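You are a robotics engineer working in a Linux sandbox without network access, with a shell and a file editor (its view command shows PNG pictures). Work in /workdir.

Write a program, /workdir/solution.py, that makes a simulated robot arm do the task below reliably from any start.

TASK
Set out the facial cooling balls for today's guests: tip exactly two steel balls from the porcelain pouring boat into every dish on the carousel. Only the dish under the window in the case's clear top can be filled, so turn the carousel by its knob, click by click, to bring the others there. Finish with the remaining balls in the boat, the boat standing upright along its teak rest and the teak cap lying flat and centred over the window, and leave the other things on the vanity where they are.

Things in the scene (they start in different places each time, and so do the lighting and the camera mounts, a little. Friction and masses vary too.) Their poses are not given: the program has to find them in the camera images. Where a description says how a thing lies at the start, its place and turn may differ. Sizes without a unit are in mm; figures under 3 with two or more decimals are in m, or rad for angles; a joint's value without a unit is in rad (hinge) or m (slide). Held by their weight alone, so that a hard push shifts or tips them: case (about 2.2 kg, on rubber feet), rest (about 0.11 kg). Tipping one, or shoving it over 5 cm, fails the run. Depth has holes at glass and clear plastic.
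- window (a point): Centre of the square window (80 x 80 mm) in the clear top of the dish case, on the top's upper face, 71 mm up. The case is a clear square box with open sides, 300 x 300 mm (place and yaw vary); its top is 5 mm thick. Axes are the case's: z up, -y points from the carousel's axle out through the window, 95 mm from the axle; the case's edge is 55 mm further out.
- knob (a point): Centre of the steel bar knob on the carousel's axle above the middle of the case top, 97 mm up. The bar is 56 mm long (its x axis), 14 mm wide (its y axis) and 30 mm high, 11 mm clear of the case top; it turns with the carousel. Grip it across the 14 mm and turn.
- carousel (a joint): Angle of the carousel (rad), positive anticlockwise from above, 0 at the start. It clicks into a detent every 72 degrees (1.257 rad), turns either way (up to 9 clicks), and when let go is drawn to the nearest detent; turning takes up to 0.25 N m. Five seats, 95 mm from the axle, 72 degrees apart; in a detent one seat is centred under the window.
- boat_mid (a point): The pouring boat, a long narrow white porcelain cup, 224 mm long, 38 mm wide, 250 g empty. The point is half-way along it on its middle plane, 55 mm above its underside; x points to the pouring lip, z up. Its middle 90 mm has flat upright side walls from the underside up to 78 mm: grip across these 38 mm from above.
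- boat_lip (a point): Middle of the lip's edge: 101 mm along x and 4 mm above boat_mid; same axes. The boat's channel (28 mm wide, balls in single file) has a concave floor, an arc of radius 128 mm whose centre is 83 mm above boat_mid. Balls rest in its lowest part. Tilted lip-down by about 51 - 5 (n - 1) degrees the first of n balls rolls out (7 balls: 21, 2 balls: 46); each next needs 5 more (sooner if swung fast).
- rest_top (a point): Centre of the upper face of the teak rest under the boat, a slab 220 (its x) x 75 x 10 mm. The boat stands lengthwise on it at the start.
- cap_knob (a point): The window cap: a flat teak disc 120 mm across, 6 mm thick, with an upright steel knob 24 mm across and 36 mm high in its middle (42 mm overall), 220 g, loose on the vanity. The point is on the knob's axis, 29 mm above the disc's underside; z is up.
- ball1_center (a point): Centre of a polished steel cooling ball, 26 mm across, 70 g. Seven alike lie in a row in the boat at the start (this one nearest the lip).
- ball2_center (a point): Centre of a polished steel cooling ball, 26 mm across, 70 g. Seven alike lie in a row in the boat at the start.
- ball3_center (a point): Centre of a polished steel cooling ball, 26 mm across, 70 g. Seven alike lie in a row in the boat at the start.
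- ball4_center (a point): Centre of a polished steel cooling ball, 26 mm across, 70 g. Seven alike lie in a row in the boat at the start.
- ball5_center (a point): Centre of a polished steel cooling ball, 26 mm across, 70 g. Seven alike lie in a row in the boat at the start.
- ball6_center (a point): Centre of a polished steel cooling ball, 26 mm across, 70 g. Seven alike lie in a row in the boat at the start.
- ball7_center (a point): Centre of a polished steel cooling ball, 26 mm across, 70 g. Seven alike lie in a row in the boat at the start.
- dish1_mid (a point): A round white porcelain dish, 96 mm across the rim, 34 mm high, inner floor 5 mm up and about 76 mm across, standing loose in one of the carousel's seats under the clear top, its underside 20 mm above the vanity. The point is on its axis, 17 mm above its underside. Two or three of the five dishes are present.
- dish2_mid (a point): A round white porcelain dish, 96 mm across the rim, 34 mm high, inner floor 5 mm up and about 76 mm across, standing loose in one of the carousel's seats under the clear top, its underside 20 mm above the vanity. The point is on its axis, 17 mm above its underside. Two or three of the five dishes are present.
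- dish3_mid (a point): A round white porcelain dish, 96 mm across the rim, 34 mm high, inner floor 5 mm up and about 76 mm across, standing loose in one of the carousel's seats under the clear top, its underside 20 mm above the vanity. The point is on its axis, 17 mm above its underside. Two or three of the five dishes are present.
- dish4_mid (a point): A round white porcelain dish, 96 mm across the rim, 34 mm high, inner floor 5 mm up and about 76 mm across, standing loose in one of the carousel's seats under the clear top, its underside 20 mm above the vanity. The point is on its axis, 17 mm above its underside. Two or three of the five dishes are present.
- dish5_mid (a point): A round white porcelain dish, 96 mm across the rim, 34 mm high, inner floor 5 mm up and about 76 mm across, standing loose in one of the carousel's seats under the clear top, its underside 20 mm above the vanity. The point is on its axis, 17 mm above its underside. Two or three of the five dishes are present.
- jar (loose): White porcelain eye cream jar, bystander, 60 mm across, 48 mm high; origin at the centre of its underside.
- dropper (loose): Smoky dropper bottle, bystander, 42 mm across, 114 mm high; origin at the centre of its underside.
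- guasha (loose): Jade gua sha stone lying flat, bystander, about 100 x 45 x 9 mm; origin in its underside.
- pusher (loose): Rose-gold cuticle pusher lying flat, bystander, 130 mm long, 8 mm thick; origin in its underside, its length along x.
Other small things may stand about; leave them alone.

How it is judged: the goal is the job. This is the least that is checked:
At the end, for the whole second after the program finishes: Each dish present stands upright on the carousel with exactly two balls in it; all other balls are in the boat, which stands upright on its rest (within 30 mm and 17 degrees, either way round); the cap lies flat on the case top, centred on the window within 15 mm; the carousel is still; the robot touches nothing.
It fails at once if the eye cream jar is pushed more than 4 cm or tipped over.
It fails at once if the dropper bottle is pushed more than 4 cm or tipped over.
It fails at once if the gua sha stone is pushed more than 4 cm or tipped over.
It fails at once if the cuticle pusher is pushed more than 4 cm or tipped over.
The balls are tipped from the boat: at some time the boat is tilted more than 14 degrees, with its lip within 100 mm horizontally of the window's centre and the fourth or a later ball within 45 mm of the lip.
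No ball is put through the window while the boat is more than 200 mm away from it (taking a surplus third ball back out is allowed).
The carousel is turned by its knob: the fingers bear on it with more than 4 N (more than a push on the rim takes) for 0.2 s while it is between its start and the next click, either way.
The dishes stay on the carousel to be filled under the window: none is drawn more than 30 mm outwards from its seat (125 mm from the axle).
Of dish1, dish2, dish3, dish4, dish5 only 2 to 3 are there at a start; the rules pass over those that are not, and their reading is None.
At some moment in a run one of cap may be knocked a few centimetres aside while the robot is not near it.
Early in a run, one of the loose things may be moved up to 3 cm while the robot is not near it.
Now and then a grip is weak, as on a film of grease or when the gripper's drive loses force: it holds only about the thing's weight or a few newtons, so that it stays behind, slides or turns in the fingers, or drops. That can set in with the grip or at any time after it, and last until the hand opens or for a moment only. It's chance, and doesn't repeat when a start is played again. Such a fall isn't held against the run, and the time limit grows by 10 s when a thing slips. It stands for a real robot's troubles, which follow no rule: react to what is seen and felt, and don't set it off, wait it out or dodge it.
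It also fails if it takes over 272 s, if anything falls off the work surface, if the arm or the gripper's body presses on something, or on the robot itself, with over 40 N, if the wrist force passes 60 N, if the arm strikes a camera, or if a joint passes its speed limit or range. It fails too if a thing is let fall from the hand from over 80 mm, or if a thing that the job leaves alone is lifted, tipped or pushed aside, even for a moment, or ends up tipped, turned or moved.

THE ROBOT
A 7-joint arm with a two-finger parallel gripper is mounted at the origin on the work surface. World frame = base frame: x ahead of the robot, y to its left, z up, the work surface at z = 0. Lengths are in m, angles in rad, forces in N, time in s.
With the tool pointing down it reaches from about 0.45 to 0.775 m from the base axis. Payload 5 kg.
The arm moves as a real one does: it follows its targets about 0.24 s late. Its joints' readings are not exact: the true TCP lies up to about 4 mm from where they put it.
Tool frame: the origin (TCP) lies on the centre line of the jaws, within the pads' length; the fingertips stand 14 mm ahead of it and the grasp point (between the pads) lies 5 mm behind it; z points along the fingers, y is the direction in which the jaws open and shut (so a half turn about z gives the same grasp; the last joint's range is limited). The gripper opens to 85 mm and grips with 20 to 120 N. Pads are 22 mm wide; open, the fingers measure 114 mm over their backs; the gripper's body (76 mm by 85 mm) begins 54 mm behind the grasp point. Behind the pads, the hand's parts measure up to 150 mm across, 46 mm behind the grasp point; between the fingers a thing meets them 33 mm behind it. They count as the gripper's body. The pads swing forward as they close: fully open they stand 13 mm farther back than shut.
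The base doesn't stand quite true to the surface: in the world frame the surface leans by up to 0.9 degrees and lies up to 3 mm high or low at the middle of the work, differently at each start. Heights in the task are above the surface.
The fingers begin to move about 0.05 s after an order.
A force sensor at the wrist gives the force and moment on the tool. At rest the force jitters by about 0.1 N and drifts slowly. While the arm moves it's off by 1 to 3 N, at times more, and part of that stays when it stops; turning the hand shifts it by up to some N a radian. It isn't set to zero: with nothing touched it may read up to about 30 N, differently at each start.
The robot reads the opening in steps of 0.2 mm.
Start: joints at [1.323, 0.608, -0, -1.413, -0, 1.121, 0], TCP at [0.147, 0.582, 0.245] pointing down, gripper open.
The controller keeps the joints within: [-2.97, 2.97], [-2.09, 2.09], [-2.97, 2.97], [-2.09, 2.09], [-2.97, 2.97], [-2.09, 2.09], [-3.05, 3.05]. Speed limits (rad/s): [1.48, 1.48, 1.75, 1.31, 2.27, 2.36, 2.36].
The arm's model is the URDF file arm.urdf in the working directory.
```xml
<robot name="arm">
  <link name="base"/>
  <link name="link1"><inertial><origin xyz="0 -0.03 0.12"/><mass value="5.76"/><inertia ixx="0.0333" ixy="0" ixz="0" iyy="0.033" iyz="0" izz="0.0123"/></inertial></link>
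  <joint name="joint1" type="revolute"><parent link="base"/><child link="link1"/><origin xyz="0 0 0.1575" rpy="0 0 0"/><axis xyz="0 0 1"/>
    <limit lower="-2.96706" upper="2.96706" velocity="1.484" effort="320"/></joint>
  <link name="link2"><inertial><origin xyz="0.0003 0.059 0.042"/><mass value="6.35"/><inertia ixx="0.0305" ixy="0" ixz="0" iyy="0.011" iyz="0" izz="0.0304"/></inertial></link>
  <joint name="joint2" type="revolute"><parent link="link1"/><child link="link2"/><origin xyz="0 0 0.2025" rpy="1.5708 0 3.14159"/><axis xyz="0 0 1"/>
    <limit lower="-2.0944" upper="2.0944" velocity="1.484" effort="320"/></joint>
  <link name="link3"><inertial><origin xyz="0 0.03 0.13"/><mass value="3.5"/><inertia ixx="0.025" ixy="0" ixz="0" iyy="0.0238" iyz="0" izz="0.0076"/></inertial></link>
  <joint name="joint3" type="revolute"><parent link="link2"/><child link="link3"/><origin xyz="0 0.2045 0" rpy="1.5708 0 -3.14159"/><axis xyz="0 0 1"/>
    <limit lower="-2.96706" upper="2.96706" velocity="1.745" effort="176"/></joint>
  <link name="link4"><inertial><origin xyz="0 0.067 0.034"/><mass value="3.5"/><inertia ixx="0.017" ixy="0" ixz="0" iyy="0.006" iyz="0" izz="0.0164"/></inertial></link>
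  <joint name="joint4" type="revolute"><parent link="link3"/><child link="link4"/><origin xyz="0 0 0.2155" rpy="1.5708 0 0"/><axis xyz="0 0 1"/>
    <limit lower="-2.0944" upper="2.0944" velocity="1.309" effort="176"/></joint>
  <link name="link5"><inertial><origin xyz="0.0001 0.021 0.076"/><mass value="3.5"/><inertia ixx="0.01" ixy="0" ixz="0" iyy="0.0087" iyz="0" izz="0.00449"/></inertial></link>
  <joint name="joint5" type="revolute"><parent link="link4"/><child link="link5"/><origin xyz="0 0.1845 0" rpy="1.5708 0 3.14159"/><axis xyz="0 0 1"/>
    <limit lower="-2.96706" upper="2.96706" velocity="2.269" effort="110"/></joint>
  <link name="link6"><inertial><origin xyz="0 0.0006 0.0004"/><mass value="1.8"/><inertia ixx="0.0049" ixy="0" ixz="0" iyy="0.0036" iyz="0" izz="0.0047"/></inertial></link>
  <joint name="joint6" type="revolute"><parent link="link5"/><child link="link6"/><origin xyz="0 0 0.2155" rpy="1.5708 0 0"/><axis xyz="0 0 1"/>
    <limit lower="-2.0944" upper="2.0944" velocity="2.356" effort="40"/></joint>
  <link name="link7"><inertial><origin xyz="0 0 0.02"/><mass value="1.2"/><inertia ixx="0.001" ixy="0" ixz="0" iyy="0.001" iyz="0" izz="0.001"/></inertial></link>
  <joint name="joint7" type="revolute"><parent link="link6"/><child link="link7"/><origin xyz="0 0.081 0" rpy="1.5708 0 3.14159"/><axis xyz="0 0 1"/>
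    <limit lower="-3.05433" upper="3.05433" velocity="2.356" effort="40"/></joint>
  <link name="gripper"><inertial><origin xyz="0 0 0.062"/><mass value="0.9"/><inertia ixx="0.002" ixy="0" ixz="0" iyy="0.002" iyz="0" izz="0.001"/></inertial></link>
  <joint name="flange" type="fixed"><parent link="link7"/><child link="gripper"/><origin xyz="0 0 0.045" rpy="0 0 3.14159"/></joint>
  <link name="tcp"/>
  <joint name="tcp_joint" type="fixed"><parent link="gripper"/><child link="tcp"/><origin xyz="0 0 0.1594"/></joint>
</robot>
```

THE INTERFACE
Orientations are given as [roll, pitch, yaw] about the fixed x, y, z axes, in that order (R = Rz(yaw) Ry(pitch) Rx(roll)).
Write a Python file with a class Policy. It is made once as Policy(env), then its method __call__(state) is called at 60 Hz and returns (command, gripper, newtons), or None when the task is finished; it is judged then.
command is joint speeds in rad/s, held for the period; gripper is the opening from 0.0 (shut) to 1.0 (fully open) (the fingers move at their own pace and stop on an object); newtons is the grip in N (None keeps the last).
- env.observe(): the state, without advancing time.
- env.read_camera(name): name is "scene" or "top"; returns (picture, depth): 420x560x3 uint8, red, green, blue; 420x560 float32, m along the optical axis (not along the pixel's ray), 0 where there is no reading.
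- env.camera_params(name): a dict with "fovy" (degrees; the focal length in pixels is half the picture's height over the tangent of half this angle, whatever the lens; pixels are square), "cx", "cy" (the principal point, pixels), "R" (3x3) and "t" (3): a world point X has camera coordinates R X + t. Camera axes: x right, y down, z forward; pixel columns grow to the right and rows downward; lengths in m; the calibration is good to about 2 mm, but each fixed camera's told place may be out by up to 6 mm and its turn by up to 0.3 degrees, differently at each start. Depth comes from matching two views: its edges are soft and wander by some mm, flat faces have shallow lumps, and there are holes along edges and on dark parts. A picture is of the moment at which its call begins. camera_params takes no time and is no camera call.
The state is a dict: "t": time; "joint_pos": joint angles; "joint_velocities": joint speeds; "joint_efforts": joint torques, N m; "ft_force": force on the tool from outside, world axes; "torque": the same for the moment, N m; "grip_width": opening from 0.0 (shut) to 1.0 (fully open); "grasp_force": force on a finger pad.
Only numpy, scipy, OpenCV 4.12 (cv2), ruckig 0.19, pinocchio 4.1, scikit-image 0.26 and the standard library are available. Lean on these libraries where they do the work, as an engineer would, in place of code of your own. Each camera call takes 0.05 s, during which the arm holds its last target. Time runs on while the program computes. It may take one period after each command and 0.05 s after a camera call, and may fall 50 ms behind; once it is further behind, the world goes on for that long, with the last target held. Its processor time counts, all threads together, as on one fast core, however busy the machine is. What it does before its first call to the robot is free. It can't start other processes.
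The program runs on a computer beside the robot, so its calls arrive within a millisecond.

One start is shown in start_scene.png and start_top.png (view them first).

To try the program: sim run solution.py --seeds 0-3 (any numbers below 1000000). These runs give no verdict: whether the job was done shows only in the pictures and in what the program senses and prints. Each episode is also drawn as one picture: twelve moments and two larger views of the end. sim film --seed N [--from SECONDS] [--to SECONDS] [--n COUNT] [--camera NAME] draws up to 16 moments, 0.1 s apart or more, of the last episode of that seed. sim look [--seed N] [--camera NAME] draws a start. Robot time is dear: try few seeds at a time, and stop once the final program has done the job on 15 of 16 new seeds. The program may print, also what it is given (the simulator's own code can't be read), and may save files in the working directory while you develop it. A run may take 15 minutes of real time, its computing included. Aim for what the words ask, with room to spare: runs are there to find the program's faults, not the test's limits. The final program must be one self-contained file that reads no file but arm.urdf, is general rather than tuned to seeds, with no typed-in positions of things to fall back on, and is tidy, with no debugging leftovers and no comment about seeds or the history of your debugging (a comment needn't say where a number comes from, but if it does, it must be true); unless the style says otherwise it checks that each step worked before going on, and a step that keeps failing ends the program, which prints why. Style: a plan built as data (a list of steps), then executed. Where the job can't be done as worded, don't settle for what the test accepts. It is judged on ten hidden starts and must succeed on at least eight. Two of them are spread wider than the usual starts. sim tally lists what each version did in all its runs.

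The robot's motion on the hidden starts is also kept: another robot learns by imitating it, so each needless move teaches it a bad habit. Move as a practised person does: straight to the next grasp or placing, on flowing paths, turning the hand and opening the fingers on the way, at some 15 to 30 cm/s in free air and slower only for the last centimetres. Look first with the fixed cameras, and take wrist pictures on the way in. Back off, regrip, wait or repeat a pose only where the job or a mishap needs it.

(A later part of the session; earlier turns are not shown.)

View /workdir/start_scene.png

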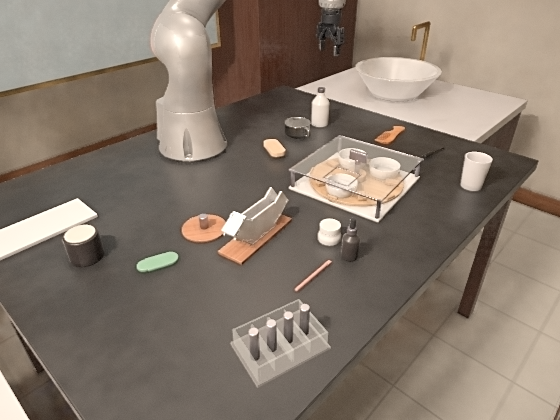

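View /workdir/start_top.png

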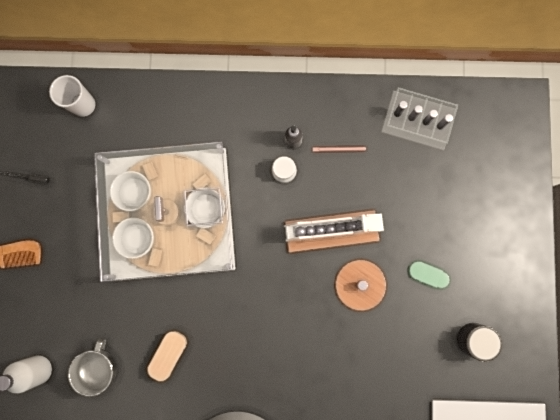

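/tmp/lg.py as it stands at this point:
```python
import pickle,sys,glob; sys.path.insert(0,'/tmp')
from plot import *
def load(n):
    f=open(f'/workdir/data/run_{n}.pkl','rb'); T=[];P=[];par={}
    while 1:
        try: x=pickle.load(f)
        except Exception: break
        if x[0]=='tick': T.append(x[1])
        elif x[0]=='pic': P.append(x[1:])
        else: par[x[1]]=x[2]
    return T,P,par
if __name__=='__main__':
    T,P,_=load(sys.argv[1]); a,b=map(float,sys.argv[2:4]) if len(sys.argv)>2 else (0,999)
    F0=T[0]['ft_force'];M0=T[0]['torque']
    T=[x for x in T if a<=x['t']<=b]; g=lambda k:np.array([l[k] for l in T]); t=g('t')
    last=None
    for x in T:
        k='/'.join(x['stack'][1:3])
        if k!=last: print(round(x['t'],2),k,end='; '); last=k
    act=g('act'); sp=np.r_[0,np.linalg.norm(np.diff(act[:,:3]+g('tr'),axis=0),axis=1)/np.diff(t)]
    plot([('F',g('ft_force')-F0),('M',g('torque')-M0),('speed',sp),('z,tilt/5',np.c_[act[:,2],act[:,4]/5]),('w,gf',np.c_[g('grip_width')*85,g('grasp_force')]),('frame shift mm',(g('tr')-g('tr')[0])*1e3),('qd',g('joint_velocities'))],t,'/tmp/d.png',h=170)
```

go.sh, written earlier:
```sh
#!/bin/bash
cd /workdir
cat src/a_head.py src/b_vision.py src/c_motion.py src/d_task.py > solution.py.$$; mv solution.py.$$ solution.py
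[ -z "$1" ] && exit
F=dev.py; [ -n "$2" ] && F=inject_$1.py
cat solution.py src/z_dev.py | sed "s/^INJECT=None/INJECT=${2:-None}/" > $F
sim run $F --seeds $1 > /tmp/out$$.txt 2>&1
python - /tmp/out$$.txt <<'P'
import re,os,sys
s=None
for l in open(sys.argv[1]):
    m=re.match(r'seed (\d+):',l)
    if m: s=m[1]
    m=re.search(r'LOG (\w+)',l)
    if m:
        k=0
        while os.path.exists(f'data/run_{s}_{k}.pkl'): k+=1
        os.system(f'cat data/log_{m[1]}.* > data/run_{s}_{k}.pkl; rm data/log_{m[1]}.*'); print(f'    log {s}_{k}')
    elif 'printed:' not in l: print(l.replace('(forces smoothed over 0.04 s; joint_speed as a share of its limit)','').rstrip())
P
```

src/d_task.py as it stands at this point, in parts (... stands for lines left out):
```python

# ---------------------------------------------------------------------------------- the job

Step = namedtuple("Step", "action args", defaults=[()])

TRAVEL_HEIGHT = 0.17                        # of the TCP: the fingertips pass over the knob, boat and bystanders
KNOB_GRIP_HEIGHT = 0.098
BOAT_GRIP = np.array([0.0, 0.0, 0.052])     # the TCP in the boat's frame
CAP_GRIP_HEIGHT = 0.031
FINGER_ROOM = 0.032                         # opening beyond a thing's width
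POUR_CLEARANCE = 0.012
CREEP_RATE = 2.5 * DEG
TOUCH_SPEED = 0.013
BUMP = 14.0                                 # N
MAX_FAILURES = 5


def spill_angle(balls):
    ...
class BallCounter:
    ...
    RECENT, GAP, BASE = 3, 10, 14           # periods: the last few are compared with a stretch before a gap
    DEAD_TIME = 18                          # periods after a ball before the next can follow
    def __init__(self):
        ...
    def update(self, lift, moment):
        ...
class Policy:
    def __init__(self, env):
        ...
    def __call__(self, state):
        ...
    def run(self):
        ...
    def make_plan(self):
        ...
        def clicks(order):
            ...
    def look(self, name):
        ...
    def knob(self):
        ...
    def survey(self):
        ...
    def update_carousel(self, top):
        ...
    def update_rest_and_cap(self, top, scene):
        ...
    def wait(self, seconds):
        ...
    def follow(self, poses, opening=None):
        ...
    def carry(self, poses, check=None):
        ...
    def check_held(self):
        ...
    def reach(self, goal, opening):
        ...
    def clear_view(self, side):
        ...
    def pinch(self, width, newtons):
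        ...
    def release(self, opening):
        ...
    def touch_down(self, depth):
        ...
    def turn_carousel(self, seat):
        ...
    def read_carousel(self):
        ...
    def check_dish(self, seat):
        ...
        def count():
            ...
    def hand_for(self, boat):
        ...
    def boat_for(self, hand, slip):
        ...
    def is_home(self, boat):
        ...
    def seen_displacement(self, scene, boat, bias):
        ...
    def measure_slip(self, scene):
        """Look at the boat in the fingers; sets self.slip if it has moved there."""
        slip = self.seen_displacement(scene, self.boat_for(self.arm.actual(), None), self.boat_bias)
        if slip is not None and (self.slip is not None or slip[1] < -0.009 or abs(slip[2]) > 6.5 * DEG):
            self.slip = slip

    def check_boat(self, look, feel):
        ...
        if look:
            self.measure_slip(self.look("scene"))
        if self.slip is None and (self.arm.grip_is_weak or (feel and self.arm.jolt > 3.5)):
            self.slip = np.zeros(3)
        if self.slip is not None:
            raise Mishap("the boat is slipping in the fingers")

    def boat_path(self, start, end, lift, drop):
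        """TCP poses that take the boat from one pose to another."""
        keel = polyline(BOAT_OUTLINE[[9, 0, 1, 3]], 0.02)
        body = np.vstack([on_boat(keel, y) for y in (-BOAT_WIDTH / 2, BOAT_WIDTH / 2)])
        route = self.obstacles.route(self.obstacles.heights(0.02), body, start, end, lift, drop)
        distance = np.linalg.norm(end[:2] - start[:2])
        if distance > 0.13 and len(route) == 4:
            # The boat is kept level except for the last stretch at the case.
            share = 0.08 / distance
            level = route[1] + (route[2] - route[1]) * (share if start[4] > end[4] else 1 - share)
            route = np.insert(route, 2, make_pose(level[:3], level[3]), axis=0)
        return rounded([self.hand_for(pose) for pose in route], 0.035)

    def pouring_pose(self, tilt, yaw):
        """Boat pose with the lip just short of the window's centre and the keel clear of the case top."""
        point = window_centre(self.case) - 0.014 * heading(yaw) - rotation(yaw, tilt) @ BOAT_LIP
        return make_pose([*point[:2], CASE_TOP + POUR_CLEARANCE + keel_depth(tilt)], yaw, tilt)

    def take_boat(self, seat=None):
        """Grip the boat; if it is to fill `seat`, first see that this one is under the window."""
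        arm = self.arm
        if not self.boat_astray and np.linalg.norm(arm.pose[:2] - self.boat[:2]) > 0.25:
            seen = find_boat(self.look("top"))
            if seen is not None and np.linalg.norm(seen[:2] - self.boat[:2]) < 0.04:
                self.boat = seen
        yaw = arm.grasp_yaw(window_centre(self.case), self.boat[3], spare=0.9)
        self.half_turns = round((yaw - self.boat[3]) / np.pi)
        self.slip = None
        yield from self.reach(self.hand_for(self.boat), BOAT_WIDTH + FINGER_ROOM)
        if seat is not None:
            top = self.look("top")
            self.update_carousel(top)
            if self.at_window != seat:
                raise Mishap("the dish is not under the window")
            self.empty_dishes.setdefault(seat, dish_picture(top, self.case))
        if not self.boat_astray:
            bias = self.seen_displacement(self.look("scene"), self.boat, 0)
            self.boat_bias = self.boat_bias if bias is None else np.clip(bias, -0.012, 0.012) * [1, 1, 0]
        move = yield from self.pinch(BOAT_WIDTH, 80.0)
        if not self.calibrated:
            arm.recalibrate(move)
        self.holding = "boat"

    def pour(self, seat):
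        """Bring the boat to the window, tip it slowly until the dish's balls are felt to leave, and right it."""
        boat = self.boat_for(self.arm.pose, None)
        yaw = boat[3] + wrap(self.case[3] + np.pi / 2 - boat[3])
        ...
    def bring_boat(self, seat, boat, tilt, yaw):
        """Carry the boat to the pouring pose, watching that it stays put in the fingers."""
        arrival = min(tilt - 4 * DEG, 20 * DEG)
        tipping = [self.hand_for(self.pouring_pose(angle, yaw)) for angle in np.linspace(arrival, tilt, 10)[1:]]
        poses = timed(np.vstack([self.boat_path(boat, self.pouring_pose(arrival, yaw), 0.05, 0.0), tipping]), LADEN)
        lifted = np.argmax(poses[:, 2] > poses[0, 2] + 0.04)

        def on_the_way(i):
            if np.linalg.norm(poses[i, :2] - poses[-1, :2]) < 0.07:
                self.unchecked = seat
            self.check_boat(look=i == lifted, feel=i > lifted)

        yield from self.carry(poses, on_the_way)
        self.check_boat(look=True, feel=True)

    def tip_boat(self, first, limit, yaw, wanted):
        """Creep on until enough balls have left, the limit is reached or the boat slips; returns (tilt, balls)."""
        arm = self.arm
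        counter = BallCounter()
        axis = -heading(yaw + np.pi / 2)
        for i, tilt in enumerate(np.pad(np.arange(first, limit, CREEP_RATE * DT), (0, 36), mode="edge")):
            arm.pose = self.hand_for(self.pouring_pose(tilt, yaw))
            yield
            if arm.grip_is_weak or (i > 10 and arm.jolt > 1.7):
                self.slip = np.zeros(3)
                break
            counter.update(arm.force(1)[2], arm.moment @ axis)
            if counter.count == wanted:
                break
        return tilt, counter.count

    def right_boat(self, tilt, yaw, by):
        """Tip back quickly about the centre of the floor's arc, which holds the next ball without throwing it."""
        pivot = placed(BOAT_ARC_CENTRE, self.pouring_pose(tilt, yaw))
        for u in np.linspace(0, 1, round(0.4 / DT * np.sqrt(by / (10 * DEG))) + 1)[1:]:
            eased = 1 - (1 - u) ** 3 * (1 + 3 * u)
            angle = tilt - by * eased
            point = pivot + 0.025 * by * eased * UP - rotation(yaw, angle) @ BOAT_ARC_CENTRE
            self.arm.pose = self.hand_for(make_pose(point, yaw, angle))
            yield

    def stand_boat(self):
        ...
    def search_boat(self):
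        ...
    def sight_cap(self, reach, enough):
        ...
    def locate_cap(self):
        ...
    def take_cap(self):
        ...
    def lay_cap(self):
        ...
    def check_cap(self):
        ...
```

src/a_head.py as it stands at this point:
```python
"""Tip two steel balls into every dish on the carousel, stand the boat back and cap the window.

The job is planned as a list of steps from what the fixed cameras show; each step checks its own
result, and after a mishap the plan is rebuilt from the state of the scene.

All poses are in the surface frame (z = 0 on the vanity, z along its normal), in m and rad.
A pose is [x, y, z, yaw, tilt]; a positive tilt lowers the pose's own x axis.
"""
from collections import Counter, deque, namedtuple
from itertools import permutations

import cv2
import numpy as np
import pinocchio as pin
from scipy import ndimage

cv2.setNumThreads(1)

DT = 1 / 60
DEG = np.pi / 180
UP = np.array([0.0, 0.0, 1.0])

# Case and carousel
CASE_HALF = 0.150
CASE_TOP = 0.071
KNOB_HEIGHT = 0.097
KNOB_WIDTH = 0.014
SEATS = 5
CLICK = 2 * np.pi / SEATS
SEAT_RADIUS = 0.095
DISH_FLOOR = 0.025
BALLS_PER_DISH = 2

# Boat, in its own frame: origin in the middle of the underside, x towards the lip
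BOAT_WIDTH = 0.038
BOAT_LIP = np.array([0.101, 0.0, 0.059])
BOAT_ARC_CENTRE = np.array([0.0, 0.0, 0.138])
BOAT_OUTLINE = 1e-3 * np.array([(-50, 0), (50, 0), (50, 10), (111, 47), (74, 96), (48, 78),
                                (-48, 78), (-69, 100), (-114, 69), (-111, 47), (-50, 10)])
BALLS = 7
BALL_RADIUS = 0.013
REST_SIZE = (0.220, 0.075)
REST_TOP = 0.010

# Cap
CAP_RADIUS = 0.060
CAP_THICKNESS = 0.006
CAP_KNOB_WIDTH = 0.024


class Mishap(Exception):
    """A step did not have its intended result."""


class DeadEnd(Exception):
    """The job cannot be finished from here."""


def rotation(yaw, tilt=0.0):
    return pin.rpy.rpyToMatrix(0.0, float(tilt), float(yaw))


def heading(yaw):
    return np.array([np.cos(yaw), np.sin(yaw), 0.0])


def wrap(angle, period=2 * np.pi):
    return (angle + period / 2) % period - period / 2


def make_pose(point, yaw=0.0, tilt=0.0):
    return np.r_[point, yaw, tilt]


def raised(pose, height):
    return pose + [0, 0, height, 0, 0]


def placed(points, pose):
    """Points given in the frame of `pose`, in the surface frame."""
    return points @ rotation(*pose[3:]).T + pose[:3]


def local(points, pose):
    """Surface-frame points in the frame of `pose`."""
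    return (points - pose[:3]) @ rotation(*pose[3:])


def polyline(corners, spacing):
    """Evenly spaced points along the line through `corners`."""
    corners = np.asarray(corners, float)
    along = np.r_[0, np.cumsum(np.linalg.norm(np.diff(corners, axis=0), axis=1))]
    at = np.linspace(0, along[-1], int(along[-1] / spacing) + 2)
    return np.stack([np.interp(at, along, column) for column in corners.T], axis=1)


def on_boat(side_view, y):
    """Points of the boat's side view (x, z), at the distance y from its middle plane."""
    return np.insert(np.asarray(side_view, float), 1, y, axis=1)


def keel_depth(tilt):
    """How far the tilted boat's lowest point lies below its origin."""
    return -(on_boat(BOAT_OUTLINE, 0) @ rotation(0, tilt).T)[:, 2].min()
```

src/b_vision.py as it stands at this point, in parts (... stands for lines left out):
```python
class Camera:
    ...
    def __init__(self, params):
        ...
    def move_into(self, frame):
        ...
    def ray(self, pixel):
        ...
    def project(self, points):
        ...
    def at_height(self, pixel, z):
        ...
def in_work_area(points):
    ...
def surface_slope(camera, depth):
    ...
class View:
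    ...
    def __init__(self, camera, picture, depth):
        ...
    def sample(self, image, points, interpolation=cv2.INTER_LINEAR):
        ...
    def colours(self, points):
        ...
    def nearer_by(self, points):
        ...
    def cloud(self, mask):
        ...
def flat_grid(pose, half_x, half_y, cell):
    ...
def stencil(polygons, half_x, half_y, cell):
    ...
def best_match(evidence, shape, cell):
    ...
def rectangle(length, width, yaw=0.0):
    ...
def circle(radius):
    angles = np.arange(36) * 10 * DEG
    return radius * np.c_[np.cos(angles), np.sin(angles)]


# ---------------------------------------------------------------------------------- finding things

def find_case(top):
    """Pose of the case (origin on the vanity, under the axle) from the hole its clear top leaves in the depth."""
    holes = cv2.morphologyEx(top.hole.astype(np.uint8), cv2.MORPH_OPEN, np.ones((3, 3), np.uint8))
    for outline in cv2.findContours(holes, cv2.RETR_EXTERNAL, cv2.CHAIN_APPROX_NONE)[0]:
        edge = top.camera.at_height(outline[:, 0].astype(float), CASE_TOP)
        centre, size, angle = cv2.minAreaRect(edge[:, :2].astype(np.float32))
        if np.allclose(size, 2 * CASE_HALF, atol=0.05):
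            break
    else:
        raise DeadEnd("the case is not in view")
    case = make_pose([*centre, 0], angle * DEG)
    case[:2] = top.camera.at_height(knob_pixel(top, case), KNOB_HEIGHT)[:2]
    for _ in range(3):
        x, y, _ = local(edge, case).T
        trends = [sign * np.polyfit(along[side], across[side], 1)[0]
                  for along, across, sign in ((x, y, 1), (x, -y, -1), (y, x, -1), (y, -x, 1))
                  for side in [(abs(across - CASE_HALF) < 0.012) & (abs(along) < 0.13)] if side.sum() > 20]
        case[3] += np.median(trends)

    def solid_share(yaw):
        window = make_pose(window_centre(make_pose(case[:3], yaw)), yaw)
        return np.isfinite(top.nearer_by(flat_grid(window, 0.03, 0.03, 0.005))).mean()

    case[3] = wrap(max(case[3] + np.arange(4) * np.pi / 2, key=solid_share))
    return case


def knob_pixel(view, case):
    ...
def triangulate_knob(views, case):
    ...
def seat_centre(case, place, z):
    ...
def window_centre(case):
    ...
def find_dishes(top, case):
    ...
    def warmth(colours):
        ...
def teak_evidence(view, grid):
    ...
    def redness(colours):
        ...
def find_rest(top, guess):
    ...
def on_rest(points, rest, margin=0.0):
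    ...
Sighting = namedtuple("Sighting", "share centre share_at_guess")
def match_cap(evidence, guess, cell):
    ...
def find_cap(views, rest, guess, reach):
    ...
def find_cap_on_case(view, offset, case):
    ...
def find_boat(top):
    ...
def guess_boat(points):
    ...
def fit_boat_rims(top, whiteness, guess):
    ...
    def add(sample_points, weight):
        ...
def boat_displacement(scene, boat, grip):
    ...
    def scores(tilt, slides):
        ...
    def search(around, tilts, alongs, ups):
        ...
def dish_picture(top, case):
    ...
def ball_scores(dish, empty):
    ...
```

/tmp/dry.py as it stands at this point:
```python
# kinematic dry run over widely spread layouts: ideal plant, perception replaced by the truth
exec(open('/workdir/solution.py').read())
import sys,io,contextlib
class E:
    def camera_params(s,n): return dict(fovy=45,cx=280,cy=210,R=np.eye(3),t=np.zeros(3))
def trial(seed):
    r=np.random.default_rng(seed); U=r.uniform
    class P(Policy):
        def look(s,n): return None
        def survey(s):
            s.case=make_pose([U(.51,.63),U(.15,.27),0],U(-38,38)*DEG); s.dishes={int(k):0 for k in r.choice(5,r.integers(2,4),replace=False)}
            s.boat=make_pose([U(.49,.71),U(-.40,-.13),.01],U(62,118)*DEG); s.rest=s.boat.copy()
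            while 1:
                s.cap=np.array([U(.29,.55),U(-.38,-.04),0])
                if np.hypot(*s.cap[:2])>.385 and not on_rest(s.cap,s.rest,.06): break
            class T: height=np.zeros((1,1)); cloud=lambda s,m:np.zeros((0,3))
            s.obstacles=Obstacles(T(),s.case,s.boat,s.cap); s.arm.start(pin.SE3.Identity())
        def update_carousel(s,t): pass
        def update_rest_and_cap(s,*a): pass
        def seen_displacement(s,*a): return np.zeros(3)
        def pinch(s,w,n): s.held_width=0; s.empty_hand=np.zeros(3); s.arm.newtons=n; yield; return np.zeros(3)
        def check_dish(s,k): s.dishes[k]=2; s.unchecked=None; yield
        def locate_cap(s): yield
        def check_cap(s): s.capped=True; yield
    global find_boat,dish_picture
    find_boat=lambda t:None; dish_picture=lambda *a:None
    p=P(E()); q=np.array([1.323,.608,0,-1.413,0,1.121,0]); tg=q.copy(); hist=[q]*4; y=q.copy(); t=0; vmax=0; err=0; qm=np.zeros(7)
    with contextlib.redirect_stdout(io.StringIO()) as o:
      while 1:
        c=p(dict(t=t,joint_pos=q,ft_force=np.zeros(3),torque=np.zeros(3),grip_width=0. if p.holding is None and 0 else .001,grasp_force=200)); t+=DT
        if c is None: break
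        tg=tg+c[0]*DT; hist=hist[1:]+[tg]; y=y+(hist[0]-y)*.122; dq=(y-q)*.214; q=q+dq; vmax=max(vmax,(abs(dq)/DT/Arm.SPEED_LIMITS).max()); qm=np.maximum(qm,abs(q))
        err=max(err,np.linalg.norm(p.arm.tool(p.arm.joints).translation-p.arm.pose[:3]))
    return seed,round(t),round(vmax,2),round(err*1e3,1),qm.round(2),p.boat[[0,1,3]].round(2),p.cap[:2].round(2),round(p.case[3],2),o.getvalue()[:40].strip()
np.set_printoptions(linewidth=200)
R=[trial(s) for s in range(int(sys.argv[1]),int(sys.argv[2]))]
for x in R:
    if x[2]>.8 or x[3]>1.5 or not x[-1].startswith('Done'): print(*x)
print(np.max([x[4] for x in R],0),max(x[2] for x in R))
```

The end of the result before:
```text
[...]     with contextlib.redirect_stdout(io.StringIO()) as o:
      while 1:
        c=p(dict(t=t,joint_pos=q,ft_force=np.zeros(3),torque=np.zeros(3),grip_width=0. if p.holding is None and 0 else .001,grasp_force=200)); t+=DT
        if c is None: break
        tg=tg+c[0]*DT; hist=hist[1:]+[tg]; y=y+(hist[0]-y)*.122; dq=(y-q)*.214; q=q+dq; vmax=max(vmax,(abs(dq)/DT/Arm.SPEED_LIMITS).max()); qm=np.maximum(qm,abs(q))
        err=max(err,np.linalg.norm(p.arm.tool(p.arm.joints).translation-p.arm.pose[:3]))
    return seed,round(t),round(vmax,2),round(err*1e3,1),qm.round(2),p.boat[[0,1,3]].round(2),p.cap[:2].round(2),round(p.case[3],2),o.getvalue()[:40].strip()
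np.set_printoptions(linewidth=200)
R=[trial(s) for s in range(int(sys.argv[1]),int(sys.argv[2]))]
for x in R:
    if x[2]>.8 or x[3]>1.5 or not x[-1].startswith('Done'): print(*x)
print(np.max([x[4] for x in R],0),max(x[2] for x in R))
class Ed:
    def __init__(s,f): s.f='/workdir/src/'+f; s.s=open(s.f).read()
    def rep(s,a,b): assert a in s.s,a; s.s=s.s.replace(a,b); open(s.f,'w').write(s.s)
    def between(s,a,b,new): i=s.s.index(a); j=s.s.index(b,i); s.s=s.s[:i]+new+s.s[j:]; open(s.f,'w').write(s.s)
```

```bash
cd /workdir && cp -r src /tmp/src_v13 && python - <<'E'
exec(open('/tmp/ed.py').read())
d=Ed('d_task.py')
d.rep('POUR_CLEARANCE = 0.012\n','''POUR_CLEARANCE = 0.006
LIP_SETBACK = 0.026                         # from the window's centre; the balls fly the rest of the way
''')
d.rep('''BOAT_GRIP = np.array([0.0, 0.0, 0.052])     # the TCP in the boat's frame
''','''BOAT_GRIP = np.array([0.0, 0.0, 0.052])     # the TCP in the boat's frame
''')
d.between('    def boat_path(','        distance = np.linalg.norm(end[:2] - start[:2])','''    def boat_path(self, start, end, lift, drop, then=()):
        """TCP poses that take the boat from one pose to another, and then straight on through any further ones."""
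        route = self.obstacles.route(self.obstacles.heights(0.02), boat_keel(0.02), start, end, lift, drop)
''')
d.rep('for pose in route], 0.035)\n','for pose in (*route, *then)], 0.035)\n')
d.between('    def pouring_pose(','    def take_boat(','''    def pouring_pose(self, tilt, yaw):
        """Boat pose with the lip over the window, as low as the case's edge allows, so the balls land gently."""
        point = window_centre(self.case) - LIP_SETBACK * heading(yaw) - rotation(yaw, tilt) @ BOAT_LIP
        pose = make_pose(point, yaw, tilt)
        keel = local(placed(BOAT_KEEL, pose), self.case)
        beyond_edge = np.maximum(0.0, -keel[:, 1] - CASE_HALF - 0.008)
        return raised(pose, np.max(CASE_TOP + POUR_CLEARANCE - beyond_edge - keel[:, 2]))

''')
d.between('''        if not self.boat_astray:
            bias =''','    def pour(','''        move = yield from self.pinch(BOAT_WIDTH, 80.0)
        if not self.calibrated:
            arm.recalibrate(move)
        self.holding = "boat"
        if not self.boat_astray:
            bias = self.seen_displacement(self.look("scene"), self.boat_for(arm.actual(), None), 0)
            self.boat_bias = self.boat_bias if bias is None else np.clip(bias, -0.012, 0.012) * [1, 1, 0]

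''')
d.between('        arrival = min(tilt - 4','        lifted =','''        arrival = raised(self.pouring_pose(min(tilt - 4 * DEG, 20 * DEG), yaw), 0.022)
        poses = timed(self.boat_path(boat, arrival, 0.05, 0.0, then=[self.pouring_pose(tilt, yaw)]), LADEN)
''')
d.rep('pivot + 0.025 * by * eased * UP','pivot + 0.07 * by * eased * UP')
d.rep('slip[1] < -0.009','slip[1] < -0.010')
d.rep('boat_keel(0.02)','BOAT_KEEL[::8]')
a=Ed('a_head.py')
a.rep('''def keel_depth(tilt):''','''def keel_depth(tilt):''')
d.rep('''CAP_GRIP_HEIGHT = 0.031
''','''BOAT_KEEL = np.vstack([on_boat(polyline(BOAT_OUTLINE[[9, 10, 0, 1, 2, 3]], 0.002), side * BOAT_WIDTH / 2)
                       for side in (-1, 1)])
CAP_GRIP_HEIGHT = 0.031
''')
d.rep('BOAT_KEEL[::8]','BOAT_KEEL')
E
./go.sh; grep -n "def find_case" -A25 src/b_vision.py | tail -12
python - <<'E'
s=open('/tmp/dry.py').read()
s=s.replace("vmax=0;","vmax=0; gap={}; lip=[];")
s=s.replace("        err=max(","""        if p.holding=='boat':
            b=p.boat_for(p.arm.actual(),None); k=local(placed(BOAT_KEEL,b),p.case); g=p.routine; st=[]
            while g is not None and g.gi_frame: st.append(g.gi_code.co_name); g=g.gi_yieldfrom
            dd=np.linalg.norm(np.maximum(0,np.c_[abs(k[:,:2])-CASE_HALF,k[:,2]-CASE_TOP]),axis=1).min(); key=st[2] if st[1]=='pour' and len(st)>2 else st[1]
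            k2=k+[0,.007,0]; d2=np.linalg.norm(np.maximum(0,np.c_[abs(k2[:,:2])-CASE_HALF,k2[:,2]-CASE_TOP]),axis=1).min()
            gap[key]=np.minimum(gap.get(key,[999,999]),[dd*1e3,d2*1e3])
            if key=='tip_boat': lip.append((b[4]/DEG,placed(BOAT_LIP,b)[2]*1e3))
        err=max(""")
s=s.replace("    return seed,","    G.append(gap); L.append(np.array(lip))\n    return seed,").replace("def trial","G=[];L=[]\ndef trial")
s+="""
for k in G[0]: print(k,np.min([g[k] for g in G],0).round(1))
L=np.vstack(L)
for t in (16,21,26,31,36,41,46):
    m=abs(L[:,0]-t)<.3
    if m.any(): print(t,L[m,1].min().round(),L[m,1].max().round())
"""
open('/tmp/dry2.py','w').write(s)
E
time python /tmp/dry2.py 0 60
```

```bash
cd /workdir && python /tmp/lg.py 102_0 40 49
```

View /tmp/d.png

```text
130-        trends = [sign * np.polyfit(along[side], across[side], 1)[0]
131-                  for along, across, sign in ((x, y, 1), (x, -y, -1), (y, x, -1), (y, -x, 1))
132-                  for side in [(abs(across - CASE_HALF) < 0.012) & (abs(along) < 0.13)] if side.sum() > 20]
133-        case[3] += np.median(trends)
134-
135-    def solid_share(yaw):
136-        window = make_pose(window_centre(make_pose(case[:3], yaw)), yaw)
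137-        return np.isfinite(top.nearer_by(flat_grid(window, 0.03, 0.03, 0.005))).mean()
138-
139-    case[3] = wrap(max(case[3] + np.arange(4) * np.pi / 2, key=solid_share))
140-    return case
141-
0 48 0.81 0.0 [1.32 1.14 0.   2.02 0.59 1.23 2.12] [ 0.69 -0.24  1.8 ] [ 0.43 -0.06] -0.61 Done after 48.0 s.
21 50 0.82 0.0 [1.32 1.23 0.   1.95 0.65 1.28 1.58] [ 0.71 -0.29  1.19] [ 0.54 -0.15] 0.28 Done after 49.7 s.
37 88 0.85 0.0 [1.32 1.4  0.   1.79 0.52 1.57 2.82] [ 0.71 -0.38  1.26] [ 0.47 -0.3 ] -0.57 Done after 88.1 s.
40 51 0.83 0.0 [1.32 1.18 0.   1.95 0.73 1.22 2.3 ] [ 0.69 -0.27  1.41] [ 0.45 -0.13] 0.59 Done after 50.8 s.
44 56 0.84 0.0 [1.32 1.25 0.   1.86 0.67 1.27 2.68] [ 0.68 -0.36  1.41] [ 0.47 -0.17] -0.12 Done after 55.6 s.
50 56 0.83 0.0 [1.32 1.16 0.   1.88 0.68 1.22 2.27] [ 0.63 -0.38  1.63] [ 0.39 -0.29] 0.06 Done after 55.9 s.
[1.32 1.4  0.   2.02 1.01 1.61 2.88] 0.85
bring_boat [7.3 7.3]
tip_boat [6.  5.7]
right_boat [6. 6.]
stand_boat [10.6  6.2]
16 103.0 106.0
21 99.0 102.0
26 96.0 97.0
31 92.0 93.0
36 93.0 93.0
41 93.0 93.0
46 93.0 93.0

real	1m8.652s
user	1m8.398s
sys	0m0.772s
```

```text
40.01 stand_boat/touch_down; 40.67 stand_boat/release; 40.89 take_cap/reach; 43.42 take_cap/pinch; 44.16 lay_cap/carry; 46.98 lay_cap/touch_down; 47.66 lay_cap/release; 47.88 check_cap/follow; 48.56 check_cap/wait;
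```

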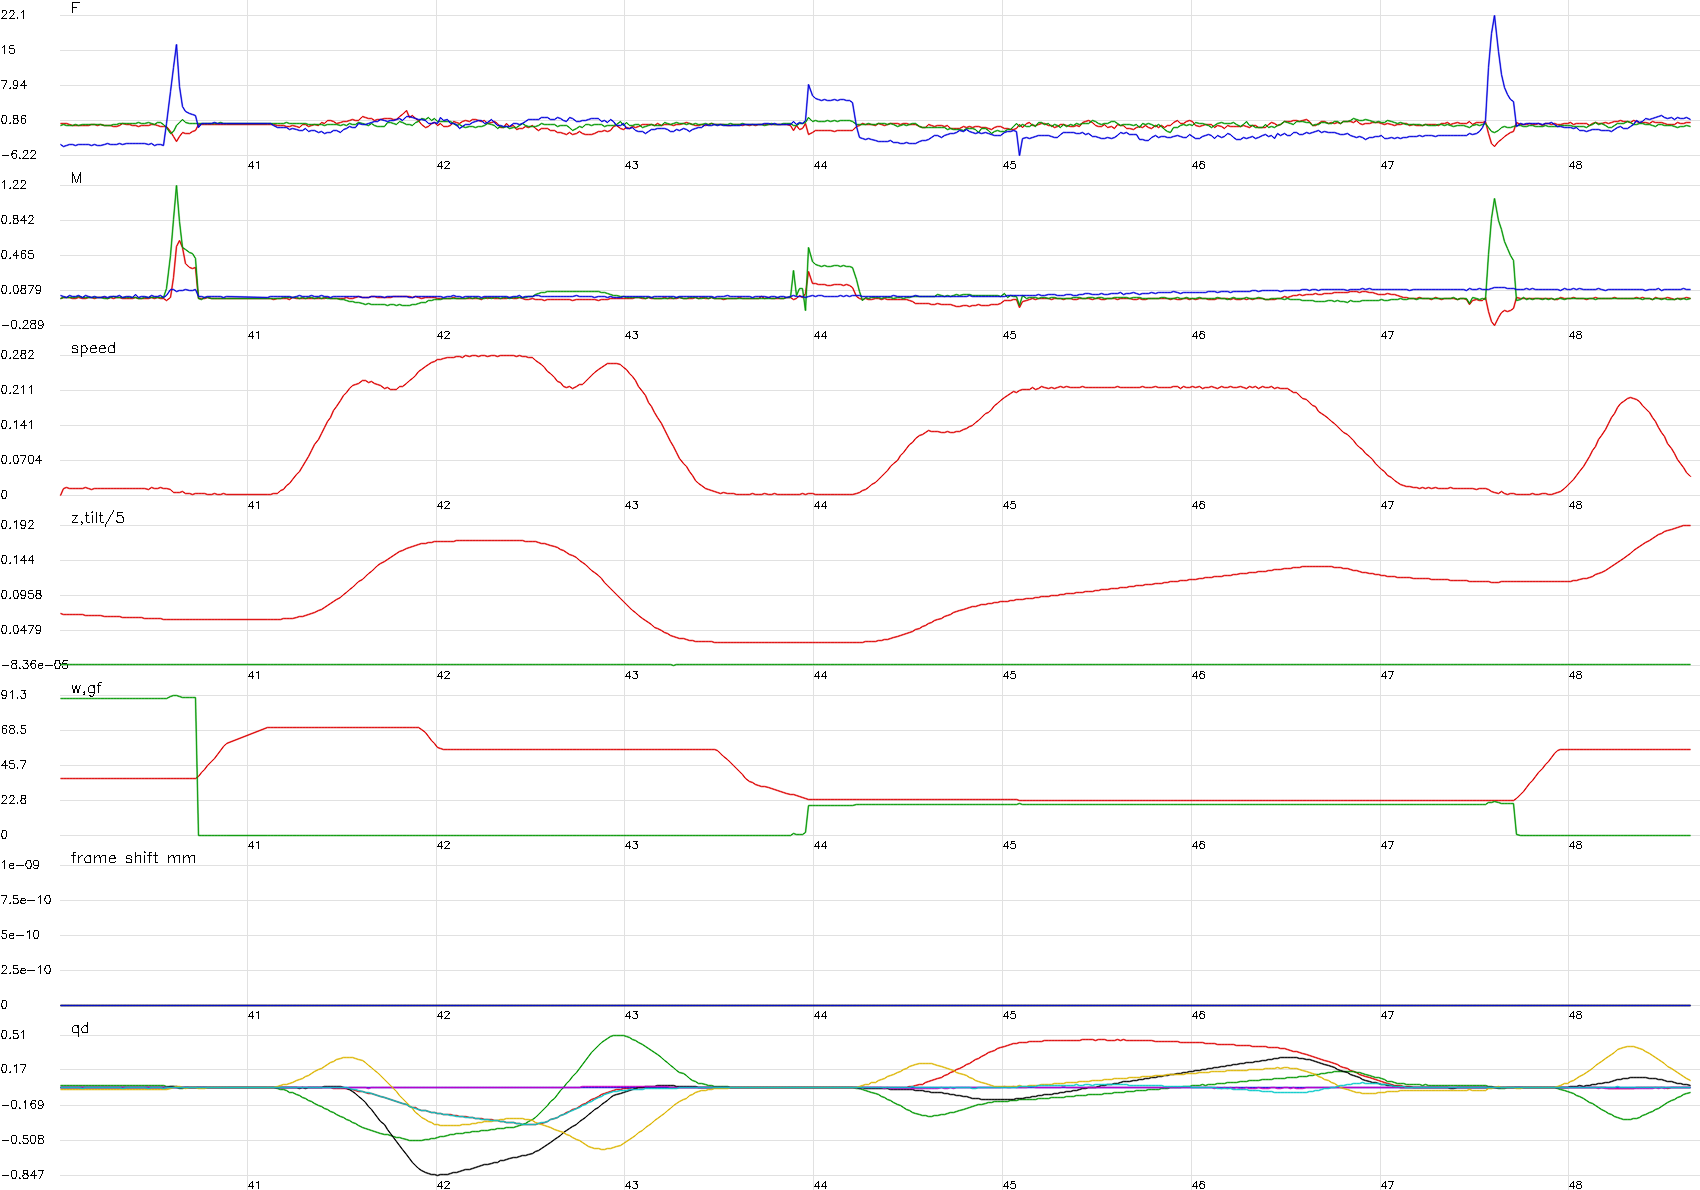

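```bash
cd /workdir && cat > /tmp/t34.py <<'E'
exec(open('/tmp/v.py').read())
for n in sys.argv[1:]:
    T,P,par=load(n); out=[]; cur=None
    for a,b in zip(T,T[1:]):
        if b['stack'][-1]=='pinch' and 'pinch' not in a['stack']: e=a['ft_force'][2]
        if b['stack'][-1]=='tip_boat':
            if a['stack'][-1]!='tip_boat': out.append([])
            out[-1].append(b['ft_force'][2]-e)
    print(n,[(round(float(o[0]),1),round(float(max(o)),1)) for o in out])
E
python /tmp/t34.py 100_0 101_0 102_0 103_0 104_0 105_0 106_0 107_0 10_0 11_0 13_0 14_0 15_0 16_0 17_0 1_0 2_0
```

```text
100_0 [(-6.8, -5.5), (-5.0, -3.7), (-3.7, -2.4)]
101_0 [(-6.9, -5.7), (-4.4, -3.2), (-2.6, -0.9)]
102_0 [(-6.6, -5.3), (-5.7, -4.3)]
103_0 [(-7.9, -6.7), (-5.8, -4.8)]
104_0 [(-6.8, -5.8), (-5.2, -4.1), (-4.2, -2.8)]
105_0 [(-8.0, -7.4), (-7.8, -7.0), (-7.1, -6.2)]
106_0 [(-7.8, -7.1), (-7.0, -5.9)]
107_0 [(-7.5, -6.3), (-6.2, -5.0), (-5.1, -4.0)]
10_0 []
11_0 []
13_0 []
14_0 []
15_0 []
16_0 []
17_0 []
1_0 []
2_0 []
```

```bash
cd /workdir && python - <<'E'
exec(open('/tmp/ed.py').read())
d=Ed('d_task.py')
k='''BOAT_KEEL = np.vstack([on_boat(polyline(BOAT_OUTLINE[[9, 10, 0, 1, 2, 3]], 0.002), side * BOAT_WIDTH / 2)
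                       for side in (-1, 1)])
'''
d.rep(k,'')
d.rep('''            if arm.grip_is_weak or (i > 10 and arm.jolt > 1.7):
''','''            bears_on_case = arm.force(2)[2] > self.empty_hand[2] + 4.0
            if arm.grip_is_weak or bears_on_case or (i > 10 and arm.jolt > 1.7):
''')
a=Ed('a_head.py')
a.between('def keel_depth','    """How far','# Points along both lower edges of the boat\n'+k+'\n\ndef keel_depth(tilt):\n')
a.rep("return -(on_boat(BOAT_OUTLINE, 0) @ rotation(0, tilt).T)[:, 2].min()","return -(on_boat(BOAT_OUTLINE, 0) @ rotation(0, tilt).T)[:, 2].min()")
E
./go.sh 200-203; sim tally | tail -3
```

```text
seed 200: ran (69.95 s, 0.05 s of it while the program computed)
  peaks : {'wrist_N': 19.38, 'joint_speed': 0.75}
    log 200_0
    Done after 68.6 s.
seed 201: ran (67.53 s)
  peaks : {'wrist_N': 23.98, 'joint_speed': 0.61}
    log 201_0
    Done after 66.2 s.
seed 202: ran (58.23 s, 0.1 s of it while the program computed)
  peaks : {'wrist_N': 18.53, 'joint_speed': 0.62}
    log 202_0
    42.2 s, stand_boat: the boat does not stand where it was put.
    Done after 56.9 s.
seed 203: ran (68.83 s, 0.05 s of it while the program computed)
  peaks : {'wrist_N': 18.02, 'joint_speed': 0.6}
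    log 203_0
    Done after 67.5 s.
seed 200 drawn, picture: /workdir/pics/film_56_200.png
seed 201 drawn, picture: /workdir/pics/film_56_201.png
seed 202 drawn, picture: /workdir/pics/film_56_202.png
seed 203 drawn, picture: /workdir/pics/film_56_203.png
4 run
version 13, dev.py: 8 runs, on seeds 100-107; peak wrist force 30 N, highest fall 95 mm, largest shift of a thing to be left alone 0 mm
version 14, dev.py: 4 runs, on seeds 200-203; peak wrist force 24 N, highest fall 73 mm, largest shift of a thing to be left alone 0 mm
The program as it stands hasn't run.
```

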